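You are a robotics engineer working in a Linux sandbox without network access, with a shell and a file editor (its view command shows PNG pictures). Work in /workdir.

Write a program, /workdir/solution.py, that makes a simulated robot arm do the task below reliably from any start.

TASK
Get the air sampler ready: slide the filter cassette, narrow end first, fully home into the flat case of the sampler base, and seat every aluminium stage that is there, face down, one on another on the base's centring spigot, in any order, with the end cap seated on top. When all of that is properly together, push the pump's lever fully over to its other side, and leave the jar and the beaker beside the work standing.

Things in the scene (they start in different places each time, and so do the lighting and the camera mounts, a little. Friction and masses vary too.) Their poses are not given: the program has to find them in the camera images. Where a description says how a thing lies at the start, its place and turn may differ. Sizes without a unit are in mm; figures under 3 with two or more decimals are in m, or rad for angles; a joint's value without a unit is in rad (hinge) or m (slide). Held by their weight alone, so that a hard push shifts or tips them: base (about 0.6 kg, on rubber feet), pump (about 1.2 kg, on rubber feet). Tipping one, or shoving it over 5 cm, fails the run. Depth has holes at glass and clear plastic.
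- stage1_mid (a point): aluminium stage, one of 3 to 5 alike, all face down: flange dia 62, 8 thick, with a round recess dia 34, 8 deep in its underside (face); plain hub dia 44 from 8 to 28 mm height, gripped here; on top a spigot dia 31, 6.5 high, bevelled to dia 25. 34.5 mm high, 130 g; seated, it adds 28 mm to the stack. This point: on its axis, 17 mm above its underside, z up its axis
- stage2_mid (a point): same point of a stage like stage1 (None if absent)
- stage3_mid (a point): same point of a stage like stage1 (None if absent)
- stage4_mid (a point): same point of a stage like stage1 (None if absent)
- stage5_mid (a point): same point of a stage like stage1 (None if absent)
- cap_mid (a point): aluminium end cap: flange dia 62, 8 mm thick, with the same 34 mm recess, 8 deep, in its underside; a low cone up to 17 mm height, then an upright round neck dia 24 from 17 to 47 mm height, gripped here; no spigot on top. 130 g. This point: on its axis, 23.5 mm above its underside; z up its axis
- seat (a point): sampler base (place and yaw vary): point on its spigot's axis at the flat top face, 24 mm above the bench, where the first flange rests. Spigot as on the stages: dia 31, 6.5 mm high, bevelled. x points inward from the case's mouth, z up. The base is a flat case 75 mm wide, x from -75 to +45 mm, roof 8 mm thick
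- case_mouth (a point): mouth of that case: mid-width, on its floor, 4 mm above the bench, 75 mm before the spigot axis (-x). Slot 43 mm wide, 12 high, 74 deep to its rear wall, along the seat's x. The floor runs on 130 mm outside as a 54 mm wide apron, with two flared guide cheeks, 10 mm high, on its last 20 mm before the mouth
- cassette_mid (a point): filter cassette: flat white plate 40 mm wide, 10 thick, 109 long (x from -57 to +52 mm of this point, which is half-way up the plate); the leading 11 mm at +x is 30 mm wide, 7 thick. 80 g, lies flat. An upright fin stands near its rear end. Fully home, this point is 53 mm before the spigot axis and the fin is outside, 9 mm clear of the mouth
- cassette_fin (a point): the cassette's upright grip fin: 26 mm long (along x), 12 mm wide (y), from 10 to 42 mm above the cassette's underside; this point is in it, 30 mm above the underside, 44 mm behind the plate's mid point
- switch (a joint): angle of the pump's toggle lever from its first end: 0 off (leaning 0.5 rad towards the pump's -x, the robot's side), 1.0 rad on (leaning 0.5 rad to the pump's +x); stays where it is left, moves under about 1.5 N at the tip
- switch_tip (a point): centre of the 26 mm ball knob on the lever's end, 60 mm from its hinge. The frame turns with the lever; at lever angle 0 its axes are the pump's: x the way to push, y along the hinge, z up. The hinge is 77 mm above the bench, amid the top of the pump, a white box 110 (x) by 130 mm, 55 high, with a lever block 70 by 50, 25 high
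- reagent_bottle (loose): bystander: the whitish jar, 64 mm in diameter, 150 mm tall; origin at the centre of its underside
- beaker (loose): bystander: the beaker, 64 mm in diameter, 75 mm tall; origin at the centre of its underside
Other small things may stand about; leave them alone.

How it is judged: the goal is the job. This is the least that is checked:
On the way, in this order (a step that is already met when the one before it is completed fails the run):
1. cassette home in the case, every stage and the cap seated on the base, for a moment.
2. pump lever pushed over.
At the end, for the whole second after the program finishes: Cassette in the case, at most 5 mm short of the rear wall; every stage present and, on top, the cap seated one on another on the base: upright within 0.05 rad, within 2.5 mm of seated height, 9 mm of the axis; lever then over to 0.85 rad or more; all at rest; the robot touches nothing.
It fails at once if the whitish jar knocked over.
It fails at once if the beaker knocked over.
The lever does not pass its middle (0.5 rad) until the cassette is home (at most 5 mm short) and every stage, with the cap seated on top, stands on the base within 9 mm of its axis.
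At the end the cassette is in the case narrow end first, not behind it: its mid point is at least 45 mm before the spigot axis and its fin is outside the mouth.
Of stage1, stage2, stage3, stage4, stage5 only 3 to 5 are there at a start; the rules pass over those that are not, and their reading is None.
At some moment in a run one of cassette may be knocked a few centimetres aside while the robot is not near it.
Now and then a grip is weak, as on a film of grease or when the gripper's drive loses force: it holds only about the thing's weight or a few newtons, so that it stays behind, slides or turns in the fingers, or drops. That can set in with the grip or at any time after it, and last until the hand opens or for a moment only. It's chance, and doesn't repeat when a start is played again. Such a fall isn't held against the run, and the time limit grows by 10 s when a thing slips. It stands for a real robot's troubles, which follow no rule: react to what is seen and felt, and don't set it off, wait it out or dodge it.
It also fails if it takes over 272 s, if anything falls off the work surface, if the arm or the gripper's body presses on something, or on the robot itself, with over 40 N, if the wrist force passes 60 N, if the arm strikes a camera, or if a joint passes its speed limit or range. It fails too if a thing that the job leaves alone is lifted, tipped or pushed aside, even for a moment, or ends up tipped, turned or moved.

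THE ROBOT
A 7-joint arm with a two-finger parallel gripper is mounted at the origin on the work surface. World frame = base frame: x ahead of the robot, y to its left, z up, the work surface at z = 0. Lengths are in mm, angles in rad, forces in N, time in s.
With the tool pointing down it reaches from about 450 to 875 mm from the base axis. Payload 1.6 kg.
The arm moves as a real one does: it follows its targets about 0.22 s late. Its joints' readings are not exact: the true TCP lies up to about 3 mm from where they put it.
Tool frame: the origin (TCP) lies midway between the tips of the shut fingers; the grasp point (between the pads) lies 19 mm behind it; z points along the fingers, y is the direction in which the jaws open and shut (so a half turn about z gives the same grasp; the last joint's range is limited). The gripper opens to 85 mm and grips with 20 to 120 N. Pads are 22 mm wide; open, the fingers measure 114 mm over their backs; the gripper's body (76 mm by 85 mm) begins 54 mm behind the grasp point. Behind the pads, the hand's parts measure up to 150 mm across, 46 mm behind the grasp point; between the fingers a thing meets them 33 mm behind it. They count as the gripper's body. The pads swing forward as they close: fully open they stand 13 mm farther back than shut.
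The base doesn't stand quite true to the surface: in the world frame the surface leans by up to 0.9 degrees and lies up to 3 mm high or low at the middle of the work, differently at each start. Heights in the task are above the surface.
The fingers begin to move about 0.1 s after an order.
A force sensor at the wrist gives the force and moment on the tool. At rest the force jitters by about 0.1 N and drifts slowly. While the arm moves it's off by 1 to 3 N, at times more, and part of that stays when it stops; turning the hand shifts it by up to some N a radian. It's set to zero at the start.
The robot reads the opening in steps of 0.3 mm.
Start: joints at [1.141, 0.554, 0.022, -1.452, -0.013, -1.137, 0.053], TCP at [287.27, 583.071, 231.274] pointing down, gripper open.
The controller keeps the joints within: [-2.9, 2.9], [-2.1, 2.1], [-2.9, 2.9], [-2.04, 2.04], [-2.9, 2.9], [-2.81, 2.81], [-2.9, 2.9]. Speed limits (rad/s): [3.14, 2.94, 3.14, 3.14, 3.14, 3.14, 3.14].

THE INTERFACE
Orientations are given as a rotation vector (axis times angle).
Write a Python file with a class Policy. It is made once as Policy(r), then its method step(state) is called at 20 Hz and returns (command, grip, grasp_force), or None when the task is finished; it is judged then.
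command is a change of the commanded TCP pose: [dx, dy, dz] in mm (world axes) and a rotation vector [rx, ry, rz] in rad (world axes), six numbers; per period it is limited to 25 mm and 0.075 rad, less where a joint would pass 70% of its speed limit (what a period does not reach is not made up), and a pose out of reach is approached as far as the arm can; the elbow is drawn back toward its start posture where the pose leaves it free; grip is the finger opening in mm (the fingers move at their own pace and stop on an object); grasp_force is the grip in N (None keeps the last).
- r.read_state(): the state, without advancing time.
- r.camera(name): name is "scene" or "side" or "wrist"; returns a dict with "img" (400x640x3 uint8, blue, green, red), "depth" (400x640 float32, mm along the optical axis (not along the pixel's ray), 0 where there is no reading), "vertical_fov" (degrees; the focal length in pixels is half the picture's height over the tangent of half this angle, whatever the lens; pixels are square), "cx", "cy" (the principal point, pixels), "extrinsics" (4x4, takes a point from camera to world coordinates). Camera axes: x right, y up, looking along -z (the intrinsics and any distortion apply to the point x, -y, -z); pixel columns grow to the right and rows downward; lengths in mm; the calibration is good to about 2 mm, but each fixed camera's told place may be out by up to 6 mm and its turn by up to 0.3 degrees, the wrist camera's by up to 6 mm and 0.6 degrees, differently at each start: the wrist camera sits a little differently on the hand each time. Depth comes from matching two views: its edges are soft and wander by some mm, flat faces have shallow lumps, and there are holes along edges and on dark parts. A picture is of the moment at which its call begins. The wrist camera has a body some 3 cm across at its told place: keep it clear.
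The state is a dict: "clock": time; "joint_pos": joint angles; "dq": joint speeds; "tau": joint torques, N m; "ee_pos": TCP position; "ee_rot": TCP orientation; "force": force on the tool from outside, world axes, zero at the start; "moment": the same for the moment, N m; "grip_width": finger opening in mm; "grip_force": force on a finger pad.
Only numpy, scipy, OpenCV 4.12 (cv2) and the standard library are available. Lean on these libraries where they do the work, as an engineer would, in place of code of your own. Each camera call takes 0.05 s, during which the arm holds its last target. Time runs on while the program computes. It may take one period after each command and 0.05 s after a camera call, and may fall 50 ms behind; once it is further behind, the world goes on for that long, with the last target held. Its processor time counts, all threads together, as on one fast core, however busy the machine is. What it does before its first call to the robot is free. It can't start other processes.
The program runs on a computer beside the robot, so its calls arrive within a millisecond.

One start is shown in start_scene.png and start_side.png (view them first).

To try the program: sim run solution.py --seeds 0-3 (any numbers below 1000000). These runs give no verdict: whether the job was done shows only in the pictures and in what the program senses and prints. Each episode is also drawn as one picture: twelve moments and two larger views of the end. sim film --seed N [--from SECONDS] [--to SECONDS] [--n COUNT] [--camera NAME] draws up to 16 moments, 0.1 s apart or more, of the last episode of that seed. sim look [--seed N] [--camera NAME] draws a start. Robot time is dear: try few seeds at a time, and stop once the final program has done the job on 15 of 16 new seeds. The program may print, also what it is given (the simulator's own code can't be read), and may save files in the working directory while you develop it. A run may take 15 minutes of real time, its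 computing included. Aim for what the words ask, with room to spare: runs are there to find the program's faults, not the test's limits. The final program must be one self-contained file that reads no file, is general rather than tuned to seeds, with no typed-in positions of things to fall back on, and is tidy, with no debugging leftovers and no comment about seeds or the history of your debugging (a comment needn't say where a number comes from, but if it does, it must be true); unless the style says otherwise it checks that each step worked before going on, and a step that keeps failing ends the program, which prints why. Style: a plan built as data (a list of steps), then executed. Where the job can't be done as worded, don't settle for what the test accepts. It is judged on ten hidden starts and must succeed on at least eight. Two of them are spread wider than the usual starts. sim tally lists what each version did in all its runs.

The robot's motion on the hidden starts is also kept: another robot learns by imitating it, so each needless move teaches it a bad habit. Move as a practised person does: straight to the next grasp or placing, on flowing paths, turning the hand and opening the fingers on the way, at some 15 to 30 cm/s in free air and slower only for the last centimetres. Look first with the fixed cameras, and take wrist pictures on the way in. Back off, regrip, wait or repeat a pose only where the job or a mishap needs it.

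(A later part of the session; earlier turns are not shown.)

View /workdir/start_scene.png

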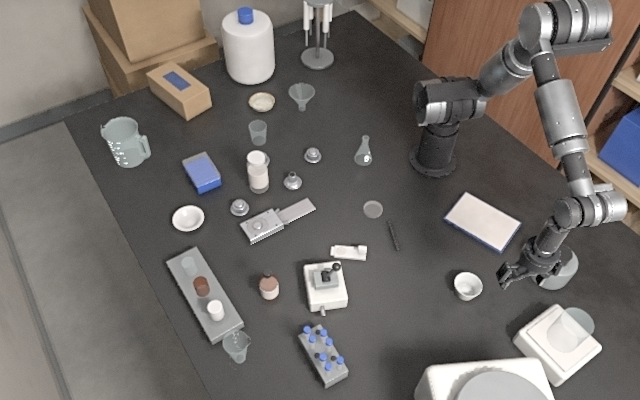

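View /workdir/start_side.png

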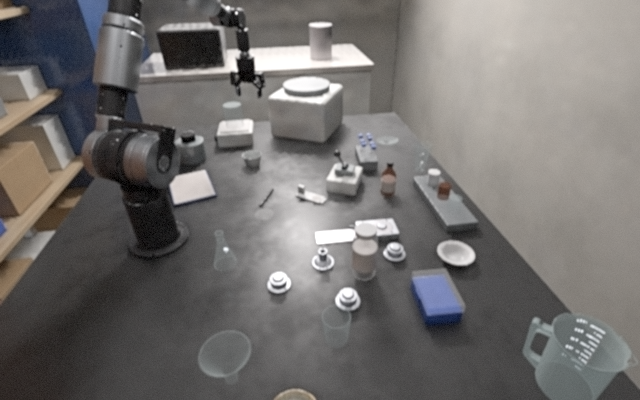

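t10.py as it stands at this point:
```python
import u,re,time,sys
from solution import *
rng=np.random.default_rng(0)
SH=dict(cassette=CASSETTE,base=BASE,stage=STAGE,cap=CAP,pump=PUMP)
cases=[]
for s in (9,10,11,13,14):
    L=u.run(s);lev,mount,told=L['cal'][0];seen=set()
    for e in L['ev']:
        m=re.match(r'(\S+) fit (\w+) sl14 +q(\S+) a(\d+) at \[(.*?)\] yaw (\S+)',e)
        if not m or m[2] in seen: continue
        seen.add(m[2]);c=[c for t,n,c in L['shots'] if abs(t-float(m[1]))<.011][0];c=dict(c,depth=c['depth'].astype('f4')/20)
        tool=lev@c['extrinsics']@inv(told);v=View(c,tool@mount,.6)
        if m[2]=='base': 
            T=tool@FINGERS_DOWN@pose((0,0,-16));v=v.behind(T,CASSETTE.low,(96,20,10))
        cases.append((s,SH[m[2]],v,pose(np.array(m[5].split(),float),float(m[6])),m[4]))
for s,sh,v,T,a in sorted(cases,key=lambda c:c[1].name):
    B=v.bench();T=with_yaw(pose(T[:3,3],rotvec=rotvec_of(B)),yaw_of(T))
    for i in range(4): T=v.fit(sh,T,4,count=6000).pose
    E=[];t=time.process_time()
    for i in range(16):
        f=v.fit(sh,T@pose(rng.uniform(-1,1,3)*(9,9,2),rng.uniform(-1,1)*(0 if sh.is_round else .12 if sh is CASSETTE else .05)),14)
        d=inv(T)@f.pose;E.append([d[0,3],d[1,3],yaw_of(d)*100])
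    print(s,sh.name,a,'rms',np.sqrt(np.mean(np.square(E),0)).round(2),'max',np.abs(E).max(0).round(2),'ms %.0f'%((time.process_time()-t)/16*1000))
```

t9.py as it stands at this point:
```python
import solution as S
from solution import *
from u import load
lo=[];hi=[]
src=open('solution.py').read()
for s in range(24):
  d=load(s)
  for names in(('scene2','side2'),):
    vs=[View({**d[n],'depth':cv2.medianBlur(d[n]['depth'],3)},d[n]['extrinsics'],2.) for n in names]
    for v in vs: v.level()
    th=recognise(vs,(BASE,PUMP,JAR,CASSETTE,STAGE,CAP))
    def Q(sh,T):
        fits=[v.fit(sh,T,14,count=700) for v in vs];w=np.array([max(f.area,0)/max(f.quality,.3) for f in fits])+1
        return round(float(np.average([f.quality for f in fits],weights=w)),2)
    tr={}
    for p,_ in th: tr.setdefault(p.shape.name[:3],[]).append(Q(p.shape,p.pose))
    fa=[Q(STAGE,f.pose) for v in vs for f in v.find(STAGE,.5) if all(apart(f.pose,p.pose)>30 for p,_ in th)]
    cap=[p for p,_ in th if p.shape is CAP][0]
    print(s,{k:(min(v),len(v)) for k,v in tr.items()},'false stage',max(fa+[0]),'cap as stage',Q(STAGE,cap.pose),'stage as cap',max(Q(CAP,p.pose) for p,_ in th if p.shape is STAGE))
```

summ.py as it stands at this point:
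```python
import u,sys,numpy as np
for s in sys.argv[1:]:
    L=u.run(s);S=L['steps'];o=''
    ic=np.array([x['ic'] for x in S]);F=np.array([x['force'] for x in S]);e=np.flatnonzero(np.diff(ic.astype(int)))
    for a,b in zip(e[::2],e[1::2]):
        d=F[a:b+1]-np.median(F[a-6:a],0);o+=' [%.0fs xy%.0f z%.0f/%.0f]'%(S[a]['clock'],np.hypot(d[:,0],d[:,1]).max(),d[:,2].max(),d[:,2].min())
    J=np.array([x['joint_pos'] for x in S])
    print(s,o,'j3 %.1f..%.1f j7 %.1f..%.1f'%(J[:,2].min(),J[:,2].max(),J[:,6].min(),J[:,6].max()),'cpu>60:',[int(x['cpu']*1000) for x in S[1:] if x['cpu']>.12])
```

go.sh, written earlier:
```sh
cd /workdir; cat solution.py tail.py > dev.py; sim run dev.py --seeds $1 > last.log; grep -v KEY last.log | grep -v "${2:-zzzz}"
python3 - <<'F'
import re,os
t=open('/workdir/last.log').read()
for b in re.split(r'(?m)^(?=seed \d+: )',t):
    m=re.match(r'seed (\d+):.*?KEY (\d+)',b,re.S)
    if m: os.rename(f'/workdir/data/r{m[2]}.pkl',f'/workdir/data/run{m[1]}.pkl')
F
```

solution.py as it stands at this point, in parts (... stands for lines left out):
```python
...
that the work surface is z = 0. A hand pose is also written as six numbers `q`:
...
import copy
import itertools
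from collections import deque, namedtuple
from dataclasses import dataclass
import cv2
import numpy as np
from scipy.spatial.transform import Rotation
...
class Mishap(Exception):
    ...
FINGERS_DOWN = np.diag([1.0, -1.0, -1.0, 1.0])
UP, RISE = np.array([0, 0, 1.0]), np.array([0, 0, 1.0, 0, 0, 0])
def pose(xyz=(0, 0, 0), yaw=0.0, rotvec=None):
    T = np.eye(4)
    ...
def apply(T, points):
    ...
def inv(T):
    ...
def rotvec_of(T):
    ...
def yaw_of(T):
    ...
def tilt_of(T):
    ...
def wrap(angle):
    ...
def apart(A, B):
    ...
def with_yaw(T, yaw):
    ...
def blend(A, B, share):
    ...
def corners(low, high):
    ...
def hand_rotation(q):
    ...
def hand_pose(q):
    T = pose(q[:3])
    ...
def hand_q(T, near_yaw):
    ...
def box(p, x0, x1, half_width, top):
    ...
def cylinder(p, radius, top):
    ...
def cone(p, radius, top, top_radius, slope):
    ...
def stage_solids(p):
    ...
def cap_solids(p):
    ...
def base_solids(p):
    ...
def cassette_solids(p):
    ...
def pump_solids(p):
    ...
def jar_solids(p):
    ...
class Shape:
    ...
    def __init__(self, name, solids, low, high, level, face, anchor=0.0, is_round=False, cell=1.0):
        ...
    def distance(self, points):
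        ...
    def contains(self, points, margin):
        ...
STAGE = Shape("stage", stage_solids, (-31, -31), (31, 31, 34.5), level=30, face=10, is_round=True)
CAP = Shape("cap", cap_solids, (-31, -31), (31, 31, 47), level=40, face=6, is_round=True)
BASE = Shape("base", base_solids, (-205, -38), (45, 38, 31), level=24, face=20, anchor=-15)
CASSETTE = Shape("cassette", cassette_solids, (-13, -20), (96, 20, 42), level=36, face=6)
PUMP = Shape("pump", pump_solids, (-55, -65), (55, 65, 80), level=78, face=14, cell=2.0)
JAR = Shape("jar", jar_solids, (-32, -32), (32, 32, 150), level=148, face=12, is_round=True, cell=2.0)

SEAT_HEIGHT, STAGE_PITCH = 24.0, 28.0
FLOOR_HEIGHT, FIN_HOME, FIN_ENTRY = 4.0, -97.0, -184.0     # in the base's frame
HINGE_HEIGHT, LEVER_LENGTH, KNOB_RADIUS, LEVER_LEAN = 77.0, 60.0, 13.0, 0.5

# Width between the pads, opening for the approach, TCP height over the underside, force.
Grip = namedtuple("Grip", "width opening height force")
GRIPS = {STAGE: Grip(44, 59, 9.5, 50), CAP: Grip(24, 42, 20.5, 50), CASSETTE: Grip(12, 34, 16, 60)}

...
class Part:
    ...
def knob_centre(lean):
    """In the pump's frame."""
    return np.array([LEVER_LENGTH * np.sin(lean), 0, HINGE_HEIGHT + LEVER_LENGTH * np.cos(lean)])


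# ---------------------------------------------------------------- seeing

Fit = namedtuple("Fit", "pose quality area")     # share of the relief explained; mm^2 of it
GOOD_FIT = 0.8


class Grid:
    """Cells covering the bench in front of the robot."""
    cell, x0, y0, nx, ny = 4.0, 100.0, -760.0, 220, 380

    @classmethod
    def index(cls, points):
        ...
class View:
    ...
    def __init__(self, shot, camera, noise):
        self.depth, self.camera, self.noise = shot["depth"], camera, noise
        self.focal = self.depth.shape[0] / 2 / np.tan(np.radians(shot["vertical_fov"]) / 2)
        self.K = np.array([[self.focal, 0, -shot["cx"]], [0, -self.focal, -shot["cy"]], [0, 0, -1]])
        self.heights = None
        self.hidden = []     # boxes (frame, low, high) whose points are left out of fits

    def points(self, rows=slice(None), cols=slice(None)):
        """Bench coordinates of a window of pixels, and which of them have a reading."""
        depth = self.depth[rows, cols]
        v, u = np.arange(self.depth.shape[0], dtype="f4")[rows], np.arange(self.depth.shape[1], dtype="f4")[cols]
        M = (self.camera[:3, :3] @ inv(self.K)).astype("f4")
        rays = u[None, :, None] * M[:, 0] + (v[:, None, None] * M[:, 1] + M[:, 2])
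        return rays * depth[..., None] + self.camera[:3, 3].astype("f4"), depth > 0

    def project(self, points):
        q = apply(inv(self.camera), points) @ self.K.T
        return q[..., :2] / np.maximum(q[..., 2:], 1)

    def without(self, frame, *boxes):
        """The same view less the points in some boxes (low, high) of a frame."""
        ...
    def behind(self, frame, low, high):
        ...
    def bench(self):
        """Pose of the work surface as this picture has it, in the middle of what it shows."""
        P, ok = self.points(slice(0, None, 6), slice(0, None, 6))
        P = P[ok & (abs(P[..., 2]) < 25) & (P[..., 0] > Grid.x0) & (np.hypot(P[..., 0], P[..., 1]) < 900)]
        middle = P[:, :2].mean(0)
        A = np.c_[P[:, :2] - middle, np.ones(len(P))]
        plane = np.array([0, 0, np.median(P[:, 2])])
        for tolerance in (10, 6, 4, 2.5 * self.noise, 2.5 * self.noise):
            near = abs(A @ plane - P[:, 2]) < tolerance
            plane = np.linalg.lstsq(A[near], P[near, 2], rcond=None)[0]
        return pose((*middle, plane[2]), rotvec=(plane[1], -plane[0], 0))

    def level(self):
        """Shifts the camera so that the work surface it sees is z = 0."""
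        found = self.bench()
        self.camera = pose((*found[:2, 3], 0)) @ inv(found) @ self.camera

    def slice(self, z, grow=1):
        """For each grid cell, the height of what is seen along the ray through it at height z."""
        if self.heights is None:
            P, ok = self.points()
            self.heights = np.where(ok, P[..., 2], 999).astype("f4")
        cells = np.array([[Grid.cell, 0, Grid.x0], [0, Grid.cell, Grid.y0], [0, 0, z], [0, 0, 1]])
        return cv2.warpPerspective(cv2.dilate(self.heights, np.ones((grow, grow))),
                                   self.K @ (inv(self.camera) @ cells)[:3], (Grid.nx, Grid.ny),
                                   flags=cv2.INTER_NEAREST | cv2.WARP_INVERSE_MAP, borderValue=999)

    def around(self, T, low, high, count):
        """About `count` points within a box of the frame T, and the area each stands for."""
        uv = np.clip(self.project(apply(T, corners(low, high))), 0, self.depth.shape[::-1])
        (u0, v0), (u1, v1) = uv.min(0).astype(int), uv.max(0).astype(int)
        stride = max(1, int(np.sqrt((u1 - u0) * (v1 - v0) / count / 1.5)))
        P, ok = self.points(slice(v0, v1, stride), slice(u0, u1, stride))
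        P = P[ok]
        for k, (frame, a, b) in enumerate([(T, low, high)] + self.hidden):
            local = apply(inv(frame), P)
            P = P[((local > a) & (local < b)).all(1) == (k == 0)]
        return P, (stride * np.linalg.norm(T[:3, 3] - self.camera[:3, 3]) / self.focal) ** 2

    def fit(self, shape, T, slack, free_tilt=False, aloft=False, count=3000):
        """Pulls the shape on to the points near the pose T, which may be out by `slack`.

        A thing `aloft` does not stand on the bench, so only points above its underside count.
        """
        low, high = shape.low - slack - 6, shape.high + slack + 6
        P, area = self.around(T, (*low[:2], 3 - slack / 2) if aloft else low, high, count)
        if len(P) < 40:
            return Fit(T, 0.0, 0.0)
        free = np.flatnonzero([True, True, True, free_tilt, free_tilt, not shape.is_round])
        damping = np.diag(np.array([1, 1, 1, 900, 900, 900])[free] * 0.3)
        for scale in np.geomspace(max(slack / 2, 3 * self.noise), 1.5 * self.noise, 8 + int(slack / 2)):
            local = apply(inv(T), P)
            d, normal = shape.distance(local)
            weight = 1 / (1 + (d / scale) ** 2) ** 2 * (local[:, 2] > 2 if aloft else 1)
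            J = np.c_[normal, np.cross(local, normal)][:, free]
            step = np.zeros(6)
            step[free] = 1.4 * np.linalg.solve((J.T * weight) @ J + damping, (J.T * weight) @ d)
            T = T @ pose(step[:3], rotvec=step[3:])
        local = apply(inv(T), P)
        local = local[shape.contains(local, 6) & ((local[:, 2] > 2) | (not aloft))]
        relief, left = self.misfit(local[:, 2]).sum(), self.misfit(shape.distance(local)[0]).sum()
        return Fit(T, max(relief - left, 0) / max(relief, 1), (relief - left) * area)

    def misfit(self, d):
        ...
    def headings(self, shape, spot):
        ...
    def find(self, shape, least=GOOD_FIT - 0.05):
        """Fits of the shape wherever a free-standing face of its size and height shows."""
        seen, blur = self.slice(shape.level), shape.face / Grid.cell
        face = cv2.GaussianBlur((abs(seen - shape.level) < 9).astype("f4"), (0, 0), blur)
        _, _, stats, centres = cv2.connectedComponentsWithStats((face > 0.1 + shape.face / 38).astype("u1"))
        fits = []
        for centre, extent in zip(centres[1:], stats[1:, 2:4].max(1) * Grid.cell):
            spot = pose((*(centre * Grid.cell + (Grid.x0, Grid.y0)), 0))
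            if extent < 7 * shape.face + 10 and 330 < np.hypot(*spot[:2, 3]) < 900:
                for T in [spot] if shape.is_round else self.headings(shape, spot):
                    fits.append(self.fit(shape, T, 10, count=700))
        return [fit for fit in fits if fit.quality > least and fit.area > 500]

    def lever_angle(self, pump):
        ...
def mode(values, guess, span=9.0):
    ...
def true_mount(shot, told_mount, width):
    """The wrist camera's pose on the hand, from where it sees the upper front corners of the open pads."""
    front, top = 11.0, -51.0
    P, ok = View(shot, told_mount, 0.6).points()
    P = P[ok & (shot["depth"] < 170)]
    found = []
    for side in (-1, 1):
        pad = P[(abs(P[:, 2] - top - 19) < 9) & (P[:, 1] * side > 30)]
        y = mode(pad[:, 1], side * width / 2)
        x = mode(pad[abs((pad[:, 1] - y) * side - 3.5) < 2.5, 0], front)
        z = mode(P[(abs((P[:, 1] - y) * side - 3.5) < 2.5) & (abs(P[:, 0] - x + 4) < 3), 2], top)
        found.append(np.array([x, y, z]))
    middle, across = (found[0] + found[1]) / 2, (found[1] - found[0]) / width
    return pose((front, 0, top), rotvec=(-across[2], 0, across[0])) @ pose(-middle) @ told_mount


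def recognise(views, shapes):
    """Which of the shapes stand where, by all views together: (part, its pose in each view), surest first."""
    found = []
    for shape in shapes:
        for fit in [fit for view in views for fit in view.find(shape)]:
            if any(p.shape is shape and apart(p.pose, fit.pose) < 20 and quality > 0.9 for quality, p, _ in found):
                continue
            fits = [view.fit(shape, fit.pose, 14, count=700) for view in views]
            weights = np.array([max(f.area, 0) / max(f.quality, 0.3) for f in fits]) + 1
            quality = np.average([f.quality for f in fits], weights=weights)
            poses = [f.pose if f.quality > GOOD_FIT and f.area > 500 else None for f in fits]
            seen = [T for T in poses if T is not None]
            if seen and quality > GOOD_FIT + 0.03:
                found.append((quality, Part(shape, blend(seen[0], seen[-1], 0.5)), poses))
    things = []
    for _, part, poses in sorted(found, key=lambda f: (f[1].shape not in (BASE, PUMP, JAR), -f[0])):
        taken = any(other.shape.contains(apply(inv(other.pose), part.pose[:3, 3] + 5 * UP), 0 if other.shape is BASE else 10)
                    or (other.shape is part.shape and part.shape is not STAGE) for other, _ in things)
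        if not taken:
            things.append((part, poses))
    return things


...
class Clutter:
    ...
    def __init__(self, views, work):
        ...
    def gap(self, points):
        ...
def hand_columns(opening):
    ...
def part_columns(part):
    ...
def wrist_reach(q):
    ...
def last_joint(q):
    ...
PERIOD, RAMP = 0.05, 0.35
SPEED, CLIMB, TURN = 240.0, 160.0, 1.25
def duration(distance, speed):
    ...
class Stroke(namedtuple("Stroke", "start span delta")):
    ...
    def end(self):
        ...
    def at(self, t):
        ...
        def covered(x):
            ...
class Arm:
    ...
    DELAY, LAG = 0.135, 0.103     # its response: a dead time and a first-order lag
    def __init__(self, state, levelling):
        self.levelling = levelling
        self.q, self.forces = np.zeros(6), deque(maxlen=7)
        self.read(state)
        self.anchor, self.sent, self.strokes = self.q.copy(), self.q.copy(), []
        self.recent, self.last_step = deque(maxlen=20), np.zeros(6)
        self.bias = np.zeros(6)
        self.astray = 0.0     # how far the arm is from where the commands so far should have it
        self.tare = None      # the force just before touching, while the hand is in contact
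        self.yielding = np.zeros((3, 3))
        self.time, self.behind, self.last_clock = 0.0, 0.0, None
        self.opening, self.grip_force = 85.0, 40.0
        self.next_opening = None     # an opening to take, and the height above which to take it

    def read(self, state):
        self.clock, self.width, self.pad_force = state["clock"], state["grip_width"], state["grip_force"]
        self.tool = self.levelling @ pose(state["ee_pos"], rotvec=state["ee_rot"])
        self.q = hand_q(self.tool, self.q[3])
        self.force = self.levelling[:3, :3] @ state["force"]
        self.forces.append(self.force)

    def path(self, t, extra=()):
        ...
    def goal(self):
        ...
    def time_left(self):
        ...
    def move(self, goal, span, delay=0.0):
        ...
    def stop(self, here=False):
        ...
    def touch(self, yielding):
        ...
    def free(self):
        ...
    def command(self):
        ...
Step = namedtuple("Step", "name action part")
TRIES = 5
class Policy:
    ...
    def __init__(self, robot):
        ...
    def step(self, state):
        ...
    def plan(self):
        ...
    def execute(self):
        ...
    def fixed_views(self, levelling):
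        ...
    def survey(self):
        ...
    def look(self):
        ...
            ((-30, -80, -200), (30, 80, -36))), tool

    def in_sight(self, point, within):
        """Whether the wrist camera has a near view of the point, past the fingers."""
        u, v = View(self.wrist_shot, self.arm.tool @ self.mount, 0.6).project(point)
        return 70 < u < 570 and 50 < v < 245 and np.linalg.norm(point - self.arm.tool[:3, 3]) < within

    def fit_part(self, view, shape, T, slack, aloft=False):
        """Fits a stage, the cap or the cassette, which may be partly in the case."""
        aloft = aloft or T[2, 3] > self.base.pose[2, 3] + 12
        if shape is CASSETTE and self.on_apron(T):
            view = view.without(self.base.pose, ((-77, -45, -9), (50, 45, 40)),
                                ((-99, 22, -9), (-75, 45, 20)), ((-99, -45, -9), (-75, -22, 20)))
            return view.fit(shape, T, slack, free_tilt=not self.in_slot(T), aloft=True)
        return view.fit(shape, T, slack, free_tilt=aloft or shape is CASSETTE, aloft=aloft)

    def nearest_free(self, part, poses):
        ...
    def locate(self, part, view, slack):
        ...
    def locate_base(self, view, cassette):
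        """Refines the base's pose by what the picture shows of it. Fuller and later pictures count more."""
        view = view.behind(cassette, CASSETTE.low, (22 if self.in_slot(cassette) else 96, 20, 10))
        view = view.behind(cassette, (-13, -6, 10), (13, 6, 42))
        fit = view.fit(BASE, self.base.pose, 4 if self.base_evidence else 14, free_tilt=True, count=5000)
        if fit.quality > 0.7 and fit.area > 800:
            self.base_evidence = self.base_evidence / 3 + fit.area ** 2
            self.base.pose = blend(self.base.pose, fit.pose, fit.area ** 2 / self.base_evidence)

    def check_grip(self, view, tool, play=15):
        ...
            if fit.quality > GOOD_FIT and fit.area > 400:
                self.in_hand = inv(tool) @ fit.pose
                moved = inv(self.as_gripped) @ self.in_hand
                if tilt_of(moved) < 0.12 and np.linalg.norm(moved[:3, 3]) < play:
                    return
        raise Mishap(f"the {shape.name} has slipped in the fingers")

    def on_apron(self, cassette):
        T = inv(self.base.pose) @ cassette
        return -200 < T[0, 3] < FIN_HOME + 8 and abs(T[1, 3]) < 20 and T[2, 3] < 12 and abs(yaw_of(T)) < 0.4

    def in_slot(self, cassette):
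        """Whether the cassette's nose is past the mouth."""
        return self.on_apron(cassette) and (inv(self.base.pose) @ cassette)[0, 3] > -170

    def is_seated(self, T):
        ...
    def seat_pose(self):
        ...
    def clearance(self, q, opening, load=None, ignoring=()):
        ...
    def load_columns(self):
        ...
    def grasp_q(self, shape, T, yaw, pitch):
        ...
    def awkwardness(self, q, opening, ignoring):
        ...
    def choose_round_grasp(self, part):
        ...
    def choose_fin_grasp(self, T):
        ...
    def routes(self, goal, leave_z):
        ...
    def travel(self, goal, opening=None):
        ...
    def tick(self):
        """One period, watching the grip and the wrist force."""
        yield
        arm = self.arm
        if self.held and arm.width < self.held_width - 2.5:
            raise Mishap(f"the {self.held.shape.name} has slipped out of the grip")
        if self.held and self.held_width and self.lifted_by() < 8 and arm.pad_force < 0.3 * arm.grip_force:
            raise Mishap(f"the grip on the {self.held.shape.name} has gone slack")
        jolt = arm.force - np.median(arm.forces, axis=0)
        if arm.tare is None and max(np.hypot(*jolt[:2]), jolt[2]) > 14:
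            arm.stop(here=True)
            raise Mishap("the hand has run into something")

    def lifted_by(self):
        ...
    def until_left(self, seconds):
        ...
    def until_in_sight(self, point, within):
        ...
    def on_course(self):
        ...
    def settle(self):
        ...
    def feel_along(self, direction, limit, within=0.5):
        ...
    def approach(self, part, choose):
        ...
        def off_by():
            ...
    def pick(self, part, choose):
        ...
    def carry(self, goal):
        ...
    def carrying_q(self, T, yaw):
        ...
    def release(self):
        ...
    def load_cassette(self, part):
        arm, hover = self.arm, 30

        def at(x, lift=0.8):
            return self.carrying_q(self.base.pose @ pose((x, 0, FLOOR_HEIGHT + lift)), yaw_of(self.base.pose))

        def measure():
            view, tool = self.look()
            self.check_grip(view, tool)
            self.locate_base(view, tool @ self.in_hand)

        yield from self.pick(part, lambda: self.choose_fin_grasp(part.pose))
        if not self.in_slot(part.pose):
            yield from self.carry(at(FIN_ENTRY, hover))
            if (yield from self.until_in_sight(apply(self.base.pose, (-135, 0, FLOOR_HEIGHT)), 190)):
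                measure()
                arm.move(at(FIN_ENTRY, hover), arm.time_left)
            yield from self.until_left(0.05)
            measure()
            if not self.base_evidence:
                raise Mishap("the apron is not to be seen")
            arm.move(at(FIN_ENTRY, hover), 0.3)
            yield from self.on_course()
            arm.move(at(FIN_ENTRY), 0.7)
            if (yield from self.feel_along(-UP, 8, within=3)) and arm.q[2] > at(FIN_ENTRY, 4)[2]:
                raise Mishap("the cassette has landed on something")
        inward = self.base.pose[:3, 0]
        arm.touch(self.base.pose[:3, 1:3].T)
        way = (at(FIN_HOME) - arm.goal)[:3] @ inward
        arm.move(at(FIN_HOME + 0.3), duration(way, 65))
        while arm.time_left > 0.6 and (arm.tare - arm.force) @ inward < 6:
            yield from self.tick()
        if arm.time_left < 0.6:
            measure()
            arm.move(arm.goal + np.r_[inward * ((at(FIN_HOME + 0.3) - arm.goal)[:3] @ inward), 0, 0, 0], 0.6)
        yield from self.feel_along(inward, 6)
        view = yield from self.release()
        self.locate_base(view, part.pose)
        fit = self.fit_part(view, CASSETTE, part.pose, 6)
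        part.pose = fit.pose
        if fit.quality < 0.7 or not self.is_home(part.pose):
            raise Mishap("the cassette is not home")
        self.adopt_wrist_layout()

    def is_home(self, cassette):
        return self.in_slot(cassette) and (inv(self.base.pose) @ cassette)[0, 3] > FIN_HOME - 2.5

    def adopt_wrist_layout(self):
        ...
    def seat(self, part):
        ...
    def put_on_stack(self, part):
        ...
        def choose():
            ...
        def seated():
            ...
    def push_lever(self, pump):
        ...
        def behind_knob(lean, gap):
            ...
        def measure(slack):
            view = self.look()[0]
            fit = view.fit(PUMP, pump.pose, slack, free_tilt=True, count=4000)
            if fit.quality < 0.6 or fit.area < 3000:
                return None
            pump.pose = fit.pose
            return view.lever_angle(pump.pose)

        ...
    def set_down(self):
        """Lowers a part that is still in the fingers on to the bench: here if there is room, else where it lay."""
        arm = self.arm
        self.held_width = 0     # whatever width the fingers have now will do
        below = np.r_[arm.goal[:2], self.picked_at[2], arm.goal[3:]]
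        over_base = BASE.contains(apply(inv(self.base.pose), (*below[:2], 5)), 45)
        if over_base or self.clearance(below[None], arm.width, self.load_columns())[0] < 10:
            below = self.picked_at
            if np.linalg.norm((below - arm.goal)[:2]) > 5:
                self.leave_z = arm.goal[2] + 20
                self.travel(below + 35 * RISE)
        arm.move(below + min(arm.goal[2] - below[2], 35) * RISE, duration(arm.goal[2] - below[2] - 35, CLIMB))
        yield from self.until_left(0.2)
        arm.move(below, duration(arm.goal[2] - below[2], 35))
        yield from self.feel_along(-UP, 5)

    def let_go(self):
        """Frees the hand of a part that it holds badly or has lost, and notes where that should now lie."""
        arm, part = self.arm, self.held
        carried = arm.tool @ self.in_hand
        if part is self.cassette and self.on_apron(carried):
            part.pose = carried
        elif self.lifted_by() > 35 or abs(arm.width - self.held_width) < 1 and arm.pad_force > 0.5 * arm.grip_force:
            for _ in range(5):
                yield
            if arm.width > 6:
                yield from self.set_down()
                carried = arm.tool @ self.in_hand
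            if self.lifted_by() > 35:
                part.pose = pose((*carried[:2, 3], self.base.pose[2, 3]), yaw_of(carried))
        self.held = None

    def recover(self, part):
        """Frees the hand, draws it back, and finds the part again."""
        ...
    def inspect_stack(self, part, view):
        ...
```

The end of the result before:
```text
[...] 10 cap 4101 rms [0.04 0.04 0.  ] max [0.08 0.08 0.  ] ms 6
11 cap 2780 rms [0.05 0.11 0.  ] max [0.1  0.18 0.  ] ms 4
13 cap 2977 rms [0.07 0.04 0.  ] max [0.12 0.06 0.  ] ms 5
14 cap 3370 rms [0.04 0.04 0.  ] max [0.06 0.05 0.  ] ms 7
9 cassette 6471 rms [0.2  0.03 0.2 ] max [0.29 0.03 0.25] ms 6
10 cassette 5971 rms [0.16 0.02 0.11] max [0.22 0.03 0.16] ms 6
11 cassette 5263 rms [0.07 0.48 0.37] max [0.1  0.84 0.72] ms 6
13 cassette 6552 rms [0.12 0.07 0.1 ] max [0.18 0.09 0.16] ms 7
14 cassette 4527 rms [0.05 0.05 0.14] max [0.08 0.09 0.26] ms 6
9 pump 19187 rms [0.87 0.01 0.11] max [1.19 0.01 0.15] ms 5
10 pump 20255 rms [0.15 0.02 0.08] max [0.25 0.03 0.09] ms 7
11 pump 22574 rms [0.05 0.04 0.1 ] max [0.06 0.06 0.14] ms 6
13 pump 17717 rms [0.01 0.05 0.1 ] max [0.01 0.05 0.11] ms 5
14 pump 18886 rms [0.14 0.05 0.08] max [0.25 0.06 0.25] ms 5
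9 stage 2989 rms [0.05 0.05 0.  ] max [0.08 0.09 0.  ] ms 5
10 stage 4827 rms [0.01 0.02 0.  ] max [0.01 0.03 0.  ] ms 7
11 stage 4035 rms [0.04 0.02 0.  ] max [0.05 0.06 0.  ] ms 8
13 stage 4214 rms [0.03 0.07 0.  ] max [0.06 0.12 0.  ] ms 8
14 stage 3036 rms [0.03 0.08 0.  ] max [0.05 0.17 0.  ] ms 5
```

```bash
cd /workdir; python3 - <<'E'
s=open('solution.py').read()
def rep(a,b,n=1):
    global s
    assert s.count(a)>=1,a
    s=s.replace(a,b)
rep('''        for scale in np.geomspace(max(slack / 2, 3 * self.noise), 1.5 * self.noise, 8 + int(slack / 2)):
''','''        step = np.zeros(6)
        for scale in np.geomspace(max(slack / 2, 3 * self.noise), 1.5 * self.noise, rounds):
''')
rep('''            step = np.zeros(6)
            step[free] = 1.4 * np''','''            step *= (0.6, 0.6, 0, 0, 0, 0.6)     # momentum: sideways, only the few points along edges pull
            step[free] += 1.2 * np''')
rep("aloft=False, count=3000):","aloft=False, count=3500, rounds=28):")
rep("count=700)","count=700, rounds=12)")
open('solution.py','w').write(s)
E
OMP_NUM_THREADS=1 python3 t10.py
```

```text
9 base 9897 rms [0.32 0.3  0.21] max [0.63 0.61 0.39] ms 16
10 base 3546 rms [0.27 1.48 1.32] max [0.51 2.63 2.23] ms 8
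11 base 14564 rms [0.11 1.03 0.73] max [0.15 1.62 1.16] ms 17
13 base 8668 rms [0.2  0.18 0.13] max [0.45 0.36 0.24] ms 19
14 base 8662 rms [0.47 0.82 0.51] max [0.81 1.73 1.04] ms 11
9 cap 4112 rms [0.05 0.07 0.  ] max [0.07 0.1  0.  ] ms 13
10 cap 4101 rms [0.04 0.04 0.  ] max [0.09 0.09 0.  ] ms 12
11 cap 2780 rms [0.03 0.08 0.  ] max [0.1  0.16 0.  ] ms 14
13 cap 2977 rms [0.04 0.05 0.  ] max [0.1  0.07 0.  ] ms 15
14 cap 3370 rms [0.04 0.04 0.  ] max [0.06 0.05 0.  ] ms 15
9 cassette 6471 rms [0.23 0.03 0.21] max [0.34 0.04 0.28] ms 13
10 cassette 5971 rms [0.14 0.02 0.11] max [0.19 0.04 0.16] ms 15
11 cassette 5263 rms [0.06 0.57 0.41] max [0.1  0.93 0.97] ms 13
13 cassette 6552 rms [0.13 0.07 0.1 ] max [0.26 0.1  0.16] ms 11
14 cassette 4527 rms [0.05 0.05 0.15] max [0.07 0.09 0.37] ms 9
9 pump 19187 rms [1.05 0.03 0.06] max [1.52 0.04 0.11] ms 10
10 pump 20255 rms [0.21 0.03 0.07] max [0.36 0.05 0.11] ms 10
11 pump 22574 rms [0.01 0.05 0.06] max [0.02 0.07 0.07] ms 21
13 pump 17717 rms [0.01 0.02 0.15] max [0.01 0.02 0.19] ms 13
14 pump 18886 rms [0.13 0.03 0.04] max [0.15 0.05 0.08] ms 18
9 stage 2989 rms [0.04 0.05 0.  ] max [0.08 0.1  0.  ] ms 13
10 stage 4827 rms [0.01 0.02 0.  ] max [0.02 0.03 0.  ] ms 17
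11 stage 4035 rms [0.04 0.02 0.  ] max [0.05 0.06 0.  ] ms 24
13 stage 4214 rms [0.03 0.07 0.  ] max [0.07 0.12 0.  ] ms 16
14 stage 3036 rms [0.03 0.07 0.  ] max [0.07 0.14 0.  ] ms 13
```

```bash
cd /workdir; python3 - <<'E'
s=open('solution.py').read()
def rep(a,b,n=1):
    global s
    assert s.count(a)>=1,a
    s=s.replace(a,b)
i=s.index('    def points(self, rows');j=s.index('    def project(')
s=s[:i]+'''    def points(self, rows, cols):
        """Bench coordinates of pixels."""
        rays = np.stack([cols, rows, np.ones_like(rows)], -1) @ (self.camera[:3, :3] @ inv(self.K)).T
        return rays * self.depth[rows, cols, None] + self.camera[:3, 3]

    def sample(self, share, top=0, bottom=None, left=0, right=None):
        """The points of a share of the pixels in a window, scattered so as not to line up with edges."""
        window = slice(top, bottom), slice(left, right)
        rows, cols = np.nonzero((SCATTER[window] < share) & (self.depth[window] > 0))
        return self.points(rows + top, cols + left)

'''+s[j:]
rep('''        P, ok = self.points(slice(0, None, 6), slice(0, None, 6))
        P = P[ok & (abs(P[..., 2]) < 25) & (P[..., 0] > Grid.x0) & (np.hypot(P[..., 0], P[..., 1]) < 900)]''','''        P = self.sample(0.025)
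        P = P[(abs(P[:, 2]) < 25) & (P[:, 0] > Grid.x0) & (np.hypot(P[:, 0], P[:, 1]) < 900)]''')
rep('''            P, ok = self.points()
            self.heights = np.where(ok, P[..., 2], 999).astype("f4")''','''            heights = self.points(*np.indices(self.depth.shape))[..., 2]
            self.heights = np.where(self.depth > 0, heights, 999).astype("f4")''')
rep('''        stride = max(1, int(np.sqrt((u1 - u0) * (v1 - v0) / count / 1.5)))
        P, ok = self.points(slice(v0, v1, stride), slice(u0, u1, stride))
        P = P[ok]
''','''        share = min(1, 2 * count / max((u1 - u0) * (v1 - v0), 1))
        P = self.sample(share, v0, v1, u0, u1)
''')
rep("(stride * np.linalg.norm(T[:3, 3] - self.camera[:3, 3]) / self.focal) ** 2","(np.linalg.norm(T[:3, 3] - self.camera[:3, 3]) / self.focal) ** 2 / share")
rep('''    P, ok = View(shot, told_mount, 0.6).points()
    P = P[ok & (shot["depth"] < 170)]
''','''    P = View(shot, told_mount, 0.6).points(*np.nonzero((shot["depth"] > 0) & (shot["depth"] < 170)))
''')
rep("GOOD_FIT = 0.8\n","GOOD_FIT = 0.8\nSCATTER = np.random.default_rng(0).random((400, 640))\n")
rep("count=3500, rounds=28","count=7000, rounds=18")
open('solution.py','w').write(s)
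E
sed -i 's/count=6000/count=20000/' t10.py; OMP_NUM_THREADS=1 python3 t10.py | head -20
```

```text
9 base 9897 rms [0.08 0.27 0.18] max [0.15 0.52 0.43] ms 20
10 base 3546 rms [0.21 0.23 0.22] max [0.35 0.69 0.46] ms 8
11 base 14564 rms [0.11 0.63 0.4 ] max [0.19 0.78 0.51] ms 20
13 base 8668 rms [0.15 0.43 0.24] max [0.23 0.74 0.42] ms 19
14 base 8662 rms [0.26 1.22 1.  ] max [0.34 1.58 1.26] ms 12
9 cap 4112 rms [0.06 0.02 0.  ] max [0.13 0.05 0.  ] ms 13
10 cap 4101 rms [0.05 0.03 0.  ] max [0.09 0.05 0.  ] ms 13
11 cap 2780 rms [0.04 0.05 0.  ] max [0.08 0.1  0.  ] ms 11
13 cap 2977 rms [0.04 0.07 0.  ] max [0.07 0.14 0.  ] ms 12
14 cap 3370 rms [0.04 0.05 0.  ] max [0.08 0.08 0.  ] ms 11
9 cassette 6471 rms [0.3  0.08 0.24] max [0.43 0.12 0.42] ms 14
10 cassette 5971 rms [0.23 0.05 0.13] max [0.33 0.09 0.23] ms 13
11 cassette 5263 rms [0.06 0.11 0.09] max [0.13 0.18 0.17] ms 14
13 cassette 6552 rms [0.3  0.05 0.15] max [0.48 0.08 0.33] ms 14
14 cassette 4527 rms [0.04 0.15 0.53] max [0.08 0.18 0.79] ms 12
9 pump 19187 rms [0.48 0.06 0.1 ] max [0.8  0.13 0.15] ms 11
10 pump 20255 rms [0.46 0.06 0.12] max [0.64 0.09 0.16] ms 13
11 pump 22574 rms [0.04 0.06 0.06] max [0.08 0.11 0.15] ms 17
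13 pump 17717 rms [0.04 0.08 0.28] max [0.07 0.11 0.42] ms 14
14 pump 18886 rms [0.16 0.05 0.06] max [0.24 0.06 0.11] ms 14
```

```bash
cd /workdir; python3 - <<'E'
s=open('solution.py').read()
def rep(a,b,n=1):
    global s
    assert s.count(a)>=1,a
    s=s.replace(a,b)
rep('''    def level(self):''','''    def laid_flat(self, T):
        """The pose T, with the tilt that the work surface has in this picture."""
        return with_yaw(pose(T[:3, 3], rotvec=rotvec_of(self.bench())), yaw_of(T))

    def level(self):''')
rep('''        middle = P[:, :2].mean(0)
''','''        if len(P) < 200:
            raise Mishap("the bench is not to be seen")
        middle = P[:, :2].mean(0)
''')
rep("        return view.fit(shape, T, slack, free_tilt=aloft or shape is CASSETTE, aloft=aloft)","        return view.fit(shape, T if aloft else view.laid_flat(T), slack, free_tilt=aloft, aloft=aloft)")
rep('''        view = view.behind(cassette, CASSETTE.low, (22 if self.in_slot(cassette) else 96, 20, 10))
        view = view.behind(cassette, (-13, -6, 10), (13, 6, 42))
        fit = view.fit(BASE, self.base.pose, 4 if self.base_evidence else 14, free_tilt=True, count=5000)
''','''        showing = MOUTH - self.along(cassette) if self.in_slot(cassette) else CASSETTE.high[0]
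        view = view.behind(cassette, CASSETTE.low, (showing, 20, 10)).behind(cassette, (-13, -6, 10), (13, 6, 42))
        fit = view.fit(BASE, view.laid_flat(self.base.pose), 6 if self.base_evidence else 14, count=10000)
''')
rep("FLOOR_HEIGHT, FIN_HOME, FIN_ENTRY = 4.0, -97.0, -184.0","FLOOR_HEIGHT, MOUTH, FIN_HOME, FIN_ENTRY = 4.0, -75.0, -97.0, -184.0")
rep("(inv(self.base.pose) @ cassette)[0, 3] > -170","self.along(cassette) > MOUTH - 95")
rep("(inv(self.base.pose) @ cassette)[0, 3] > FIN_HOME - 2.5","self.along(cassette) > FIN_HOME - 2.5")
rep('''    def on_apron(self''','''    def along(self, cassette):
        """The fin's x in the base's frame."""
        return (inv(self.base.pose) @ cassette)[0, 3]

    def on_apron(self''')
rep('''    def fit_part(self''','''    def best_view_of_base(self):
        """The time on the present path at which the held cassette and the fingers hide least of the base."""
        arm = self.arm
        outline = apply(self.base.pose, [(x, side * (37 if x > MOUTH else 27), 4)
                                         for x in range(-205, 46, 10) for side in (-1, 1)])
        times = arm.time + np.arange(0, arm.time_left + PERIOD, PERIOD)
        scores = []
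        for q, weight in zip(arm.path(times), np.linspace(1, 1.3, len(times))):
            u, v = View(self.wrist_shot, hand_pose(q) @ self.mount, 0.6).project(np.r_[outline, [q[:3]]]).T
            scores.append(weight * np.sum((abs(u - u[-1]) > 70) & (0 < u) & (u < 640) & (0 < v) & (v < 250)))
        return times[np.argmax(scores)] + arm.DELAY + arm.LAG

    def fit_part(self''')
i=s.index('            if (yield from self.until_in_sight(apply(self.base.pose');j=s.index('            arm.move(at(FIN_ENTRY, hover), 0.3)')
s=s[:i]+'''            moment = self.best_view_of_base()
            while arm.time < moment:
                yield from self.tick()
            measure()
            if arm.time_left > 0.5:
                arm.move(at(FIN_ENTRY, hover), arm.time_left)
                yield from self.until_left(0.15)
                measure()
            if not self.base_evidence:
                arm.move(at(FIN_ENTRY, hover + 40) + np.r_[45 * self.base.pose[:3, 1], 0, 0, 0], 0.6)
                yield from self.settle()
                measure()
                if not self.base_evidence:
                    raise Mishap("the apron is not to be seen")
                arm.move(at(FIN_ENTRY, hover), 0.6)
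                yield from self.until_left(0.15)
'''+s[j:]
rep('''            arm.move(arm.goal + np.r_[inward * ((at(FIN_HOME + 0.3) - arm.goal)[:3] @ inward), 0, 0, 0], 0.6)
''','''            arm.move(at(FIN_HOME + 0.6), 0.6)
''')
rep("at(FIN_HOME + 0.3)","at(FIN_HOME)")
rep("fit = view.fit(PUMP, pump.pose, slack, free_tilt=True, count=4000)","fit = view.fit(PUMP, view.laid_flat(pump.pose), slack)")
rep('''        if self.held and self.held_width and self.lifted_by() < 8 and arm.pad_force < 0.3 * arm.grip_force:''','''        if self.held and self.held_width and self.lifted_by() < 10 and max(arm.pad_forces) < 0.3 * arm.grip_force:''')
rep("arm.pad_force > 0.5 * arm.grip_force","arm.pad_forces[-1] > 0.5 * arm.grip_force")
rep('''self.clock, self.width, self.pad_force = state["clock"], state["grip_width"], state["grip_force"]
''','''self.clock, self.width = state["clock"], state["grip_width"]
        self.pad_forces.append(state["grip_force"])
''')
rep("self.q, self.forces = np.zeros(6), deque(maxlen=7)","self.q, self.forces, self.pad_forces = np.zeros(6), deque(maxlen=7), deque(maxlen=2)")
rep('''        arm.move(below, duration(arm.goal[2] - below[2], 35))
''','''        arm.move(below + RISE, duration(arm.goal[2] - below[2], 35))
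        arm.touch(np.zeros((1, 3)))
''')
rep('''        self.held = None

    def recover''','''        self.held = None
        arm.free()

    def recover''')
open('solution.py','w').write(s)
E
OMP_NUM_THREADS=1 python3 t9.py | awk '{print}' | cut -c1-220 | head -24;  bash go.sh 15-23 'peaks\|done\|printed\|drawn';  python3 summ.py 15 16 17 18 19 20 21 22 23; grep peaks last.log | cut -c70-
```

```text
0 {'pum': (0.96, 1), 'bas': (0.96, 1), 'jar': (0.95, 1), 'sta': (0.93, 5), 'cas': (0.95, 1), 'cap': (0.94, 1)} false stage 0.72 cap as stage 0.87 stage as cap 0.81
1 {'bas': (0.97, 1), 'jar': (0.96, 1), 'pum': (0.96, 1), 'sta': (0.94, 5), 'cas': (0.96, 1), 'cap': (0.92, 1)} false stage 0.77 cap as stage 0.85 stage as cap 0.82
2 {'pum': (0.97, 1), 'bas': (0.97, 1), 'jar': (0.96, 1), 'sta': (0.93, 5), 'cas': (0.93, 1), 'cap': (0.91, 1)} false stage 0.7 cap as stage 0.87 stage as cap 0.81
3 {'bas': (0.96, 1), 'jar': (0.96, 1), 'pum': (0.96, 1), 'cas': (0.96, 1), 'sta': (0.95, 5), 'cap': (0.91, 1)} false stage 0.69 cap as stage 0.86 stage as cap 0.82
4 {'jar': (0.97, 1), 'pum': (0.97, 1), 'bas': (0.95, 1), 'sta': (0.92, 3), 'cas': (0.94, 1), 'cap': (0.94, 1)} false stage 0.71 cap as stage 0.88 stage as cap 0.8
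5 {'jar': (0.97, 1), 'bas': (0.97, 1), 'pum': (0.97, 1), 'sta': (0.95, 4), 'cas': (0.97, 1), 'cap': (0.94, 1)} false stage 0.72 cap as stage 0.89 stage as cap 0.83
6 {'bas': (0.97, 1), 'pum': (0.96, 1), 'jar': (0.95, 1), 'sta': (0.9, 5), 'cas': (0.94, 1), 'cap': (0.93, 1)} false stage 0.67 cap as stage 0.88 stage as cap 0.83
7 {'jar': (0.97, 1), 'pum': (0.97, 1), 'bas': (0.96, 1), 'sta': (0.91, 5), 'cas': (0.95, 1), 'cap': (0.94, 1)} false stage 0.63 cap as stage 0.83 stage as cap 0.8
8 {'jar': (0.97, 1), 'pum': (0.96, 1), 'bas': (0.96, 1), 'cas': (0.96, 1), 'sta': (0.93, 4), 'cap': (0.95, 1)} false stage 0.72 cap as stage 0.9 stage as cap 0.82
9 {'jar': (0.97, 1), 'pum': (0.97, 1), 'bas': (0.97, 1), 'sta': (0.94, 4), 'cas': (0.96, 1), 'cap': (0.93, 1)} false stage 0.68 cap as stage 0.85 stage as cap 0.85
10 {'pum': (0.97, 1), 'bas': (0.96, 1), 'jar': (0.96, 1), 'sta': (0.95, 3), 'cas': (0.96, 1), 'cap': (0.96, 1)} false stage 0.7 cap as stage 0.86 stage as cap 0.85
11 {'pum': (0.97, 1), 'bas': (0.96, 1), 'jar': (0.95, 1), 'sta': (0.95, 3), 'cap': (0.92, 1), 'cas': (0.89, 1)} false stage 0.75 cap as stage 0.85 stage as cap 0.8
12 {'bas': (0.98, 1), 'pum': (0.96, 1), 'jar': (0.96, 1), 'sta': (0.93, 3), 'cas': (0.94, 1), 'cap': (0.9, 1)} false stage 0.69 cap as stage 0.83 stage as cap 0.8
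13 {'bas': (0.97, 1), 'pum': (0.97, 1), 'jar': (0.97, 1), 'sta': (0.94, 4), 'cas': (0.95, 1), 'cap': (0.93, 1)} false stage 0.68 cap as stage 0.87 stage as cap 0.84
14 {'pum': (0.97, 1), 'jar': (0.96, 1), 'bas': (0.95, 1), 'cas': (0.97, 1), 'sta': (0.93, 5), 'cap': (0.9, 1)} false stage 0.74 cap as stage 0.86 stage as cap 0.83
15 {'jar': (0.98, 1), 'bas': (0.97, 1), 'pum': (0.96, 1), 'cas': (0.96, 1), 'sta': (0.93, 3), 'cap': (0.96, 1)} false stage 0.69 cap as stage 0.86 stage as cap 0.85
16 {'pum': (0.97, 1), 'jar': (0.97, 1), 'bas': (0.97, 1), 'cas': (0.96, 1), 'sta': (0.94, 4), 'cap': (0.92, 1)} false stage 0.68 cap as stage 0.88 stage as cap 0.81
17 {'pum': (0.97, 1), 'jar': (0.97, 1), 'bas': (0.95, 1), 'sta': (0.93, 5), 'cas': (0.95, 1), 'cap': (0.92, 1)} false stage 0.7 cap as stage 0.87 stage as cap 0.82
18 {'bas': (0.97, 1), 'jar': (0.97, 1), 'pum': (0.96, 1), 'sta': (0.91, 5), 'cas': (0.94, 1), 'cap': (0.92, 1)} false stage 0.69 cap as stage 0.88 stage as cap 0.81
19 {'pum': (0.97, 1), 'jar': (0.97, 1), 'bas': (0.96, 1), 'cas': (0.98, 1), 'sta': (0.93, 5), 'cap': (0.94, 1)} false stage 0.65 cap as stage 0.89 stage as cap 0.79
20 {'jar': (0.97, 1), 'pum': (0.96, 1), 'bas': (0.94, 1), 'cas': (0.96, 1), 'sta': (0.92, 4), 'cap': (0.95, 1)} false stage 0.69 cap as stage 0.87 stage as cap 0.86
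21 {'jar': (0.98, 1), 'bas': (0.97, 1), 'pum': (0.97, 1), 'cas': (0.96, 1), 'sta': (0.93, 4), 'cap': (0.92, 1)} false stage 0.69 cap as stage 0.85 stage as cap 0.82
22 {'pum': (0.96, 1), 'bas': (0.95, 1), 'jar': (0.95, 1), 'sta': (0.94, 3), 'cas': (0.94, 1), 'cap': (0.93, 1)} false stage 0.65 cap as stage 0.88 stage as cap 0.85
23 {'bas': (0.98, 1), 'pum': (0.97, 1), 'jar': (0.97, 1), 'sta': (0.95, 3), 'cas': (0.94, 1), 'cap': (0.94, 1)} false stage 0.73 cap as stage 0.88 stage as cap 0.81
seed 15: ran (46.76 s, 0.81 s of it while the program computed)
    25.3 s: seat stage 3 of 3: the grip on the stage has gone slack
    stack [[0.9, -0.2, 109.1]] lever 0.990000000000001 cassette [-97.5   0.1   4.1]
seed 16: ran (55.29 s, 0.44 s of it while the program computed)
    21.1 s: seat stage 2 of 4: the hand has run into something
    stack [[0.3, 0.7, 136.3]] lever 1.0000000000000009 cassette [-98.    0.5   4. ]
seed 17: ran (49.72 s, 0.52 s of it while the program computed)
    /workdir/dev.py:421: RuntimeWarning: overflow encountered in multiply
      self.distance.append(np.minimum(cv2.distanceTransform(1 - blocked, cv2.DIST_L2, 5) * Grid.cell, 999))
    stack [[0.2, -0.2, 163.9]] lever 1.0000000000000009 cassette [-97.2   0.4   3.9]
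seed 18: ran (61.66 s, 0.81 s of it while the program computed)
    4.9 s: slide the cassette home: the grip on the cassette has gone slack
    30.1 s: seat stage 3 of 5: the grip on the stage has gone slack
    stack [[0.2, -0.0, 164.0]] lever 0.960000000000001 cassette [-97.6   0.7   4. ]
seed 19: ran (54.24 s, 0.49 s of it while the program computed)
    stack [[0.2, -0.0, 163.2]] lever 1.0000000000000009 cassette [-97.1   0.7   4. ]
seed 20: ran (46.43 s, 0.57 s of it while the program computed)
    /workdir/dev.py:421: RuntimeWarning: overflow encountered in multiply
      self.distance.append(np.minimum(cv2.distanceTransform(1 - blocked, cv2.DIST_L2, 5) * Grid.cell, 999))
    stack [[0.5, -0.6, 136.6]] lever 0.990000000000001 cassette [-97.6  -0.2   4. ]
seed 21: ran (47.89 s, 0.44 s of it while the program computed)
    stack [[0.1, 0.8, 135.9]] lever 0.980000000000001 cassette [-97.8  -1.1   4. ]
seed 22: ran (41.21 s, 0.96 s of it while the program computed)
    stack [[0.3, 0.5, 107.4]] lever 1.0000000000000009 cassette [-97.7   0.7   3.9]
seed 23: ran (38.95 s, 0.45 s of it while the program computed)
    34.0 s: push the lever over: the hand has run into something
    34.0 s: push the lever over: the hand has run into something
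    stack [[0.1, -0.3, 108.5]] lever 0.960000000000001 cassette [-97.4  -0.1   4. ]
9 run
15  [5s xy5 z6/-0] [13s xy2 z10/-0] [21s xy1 z5/-0] [31s xy2 z7/-0] [40s xy1 z4/-0] [44s xy5 z5/-2] j3 -0.5..0.1 j7 -1.0..1.0 cpu>60: [365, 352, 297]
16  [8s xy5 z6/-1] [15s xy1 z7/-0] [23s xy3 z1/-1] [29s xy1 z2/0] [36s xy0 z2/-0] [43s xy1 z1/-0] [49s xy1 z3/-0] [52s xy2 z2/-3] j3 -0.8..0.1 j7 -1.2..2.2 cpu>60: []
17  [6s xy1 z2/-1] [13s xy1 z2/-0] [18s xy1 z9/-0] [23s xy1 z1/-1] [30s xy0 z1/-0] [36s xy0 z3/-0] [43s xy1 z4/-1] [46s xy2 z-0/-7] j3 -0.6..0.1 j7 -0.8..0.7 cpu>60: []
18  [10s xy2 z5/-1] [18s xy1 z2/1] [26s xy1 z1/-0] [35s xy1 z2/-1] [42s xy0 z1/-0] [50s xy1 z2/-0] [56s xy1 z2/0] [59s xy4 z4/-2] j3 -0.9..0.0 j7 -0.6..2.8 cpu>60: [320, 457, 146]
19  [5s xy1 z1/-1] [12s xy1 z2/0] [19s xy1 z2/-0] [25s xy2 z11/-0] [32s xy1 z2/-0] [40s xy1 z2/-0] [47s xy1 z7/0] [50s xy2 z1/-5] j3 -0.5..0.0 j7 -1.2..0.6 cpu>60: []
20  [8s xy3 z7/-1] [14s xy2 z13/-0] [20s xy1 z4/-1] [27s xy1 z4/0] [34s xy0 z3/-1] [40s xy1 z8/-0] [43s xy4 z4/-1] j3 -0.7..0.1 j7 -2.7..0.8 cpu>60: [130, 141]
21  [6s xy3 z5/-0] [14s xy1 z2/-0] [21s xy1 z1/-0] [28s xy1 z3/-0] [35s xy1 z1/-1] [41s xy1 z3/0] [44s xy5 z6/-1] j3 -0.9..0.0 j7 -2.3..1.7 cpu>60: []
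22  [7s xy3 z6/-0] [13s xy0 z2/0] [21s xy1 z3/0] [28s xy0 z0/-0] [35s xy1 z3/-0] [38s xy3 z3/-2] j3 -0.8..0.0 j7 -2.7..0.1 cpu>60: [475, 694]
23  [7s xy2 z2/-1] [13s xy1 z6/-0] [18s xy1 z5/-1] [23s xy1 z5/-0] [30s xy2 z12/0] [36s xy5 z6/-2] j3 -0.7..0.0 j7 -0.8..0.6 cpu>60: []
imit): {'wrist_N': 25.7, 'joint_speed': 0.37}
imit): {'wrist_N': 55.11, 'joint_speed': 0.51}
imit): {'wrist_N': 26.39, 'joint_speed': 0.36}
imit): {'wrist_N': 22.3, 'joint_speed': 0.6}
imit): {'wrist_N': 21.46, 'joint_speed': 0.22}
imit): {'wrist_N': 22.59, 'joint_speed': 0.53}
imit): {'wrist_N': 29.46, 'joint_speed': 0.53}
imit): {'wrist_N': 17.77, 'joint_speed': 0.53}
imit): {'wrist_N': 30.21, 'joint_speed': 0.35}
```

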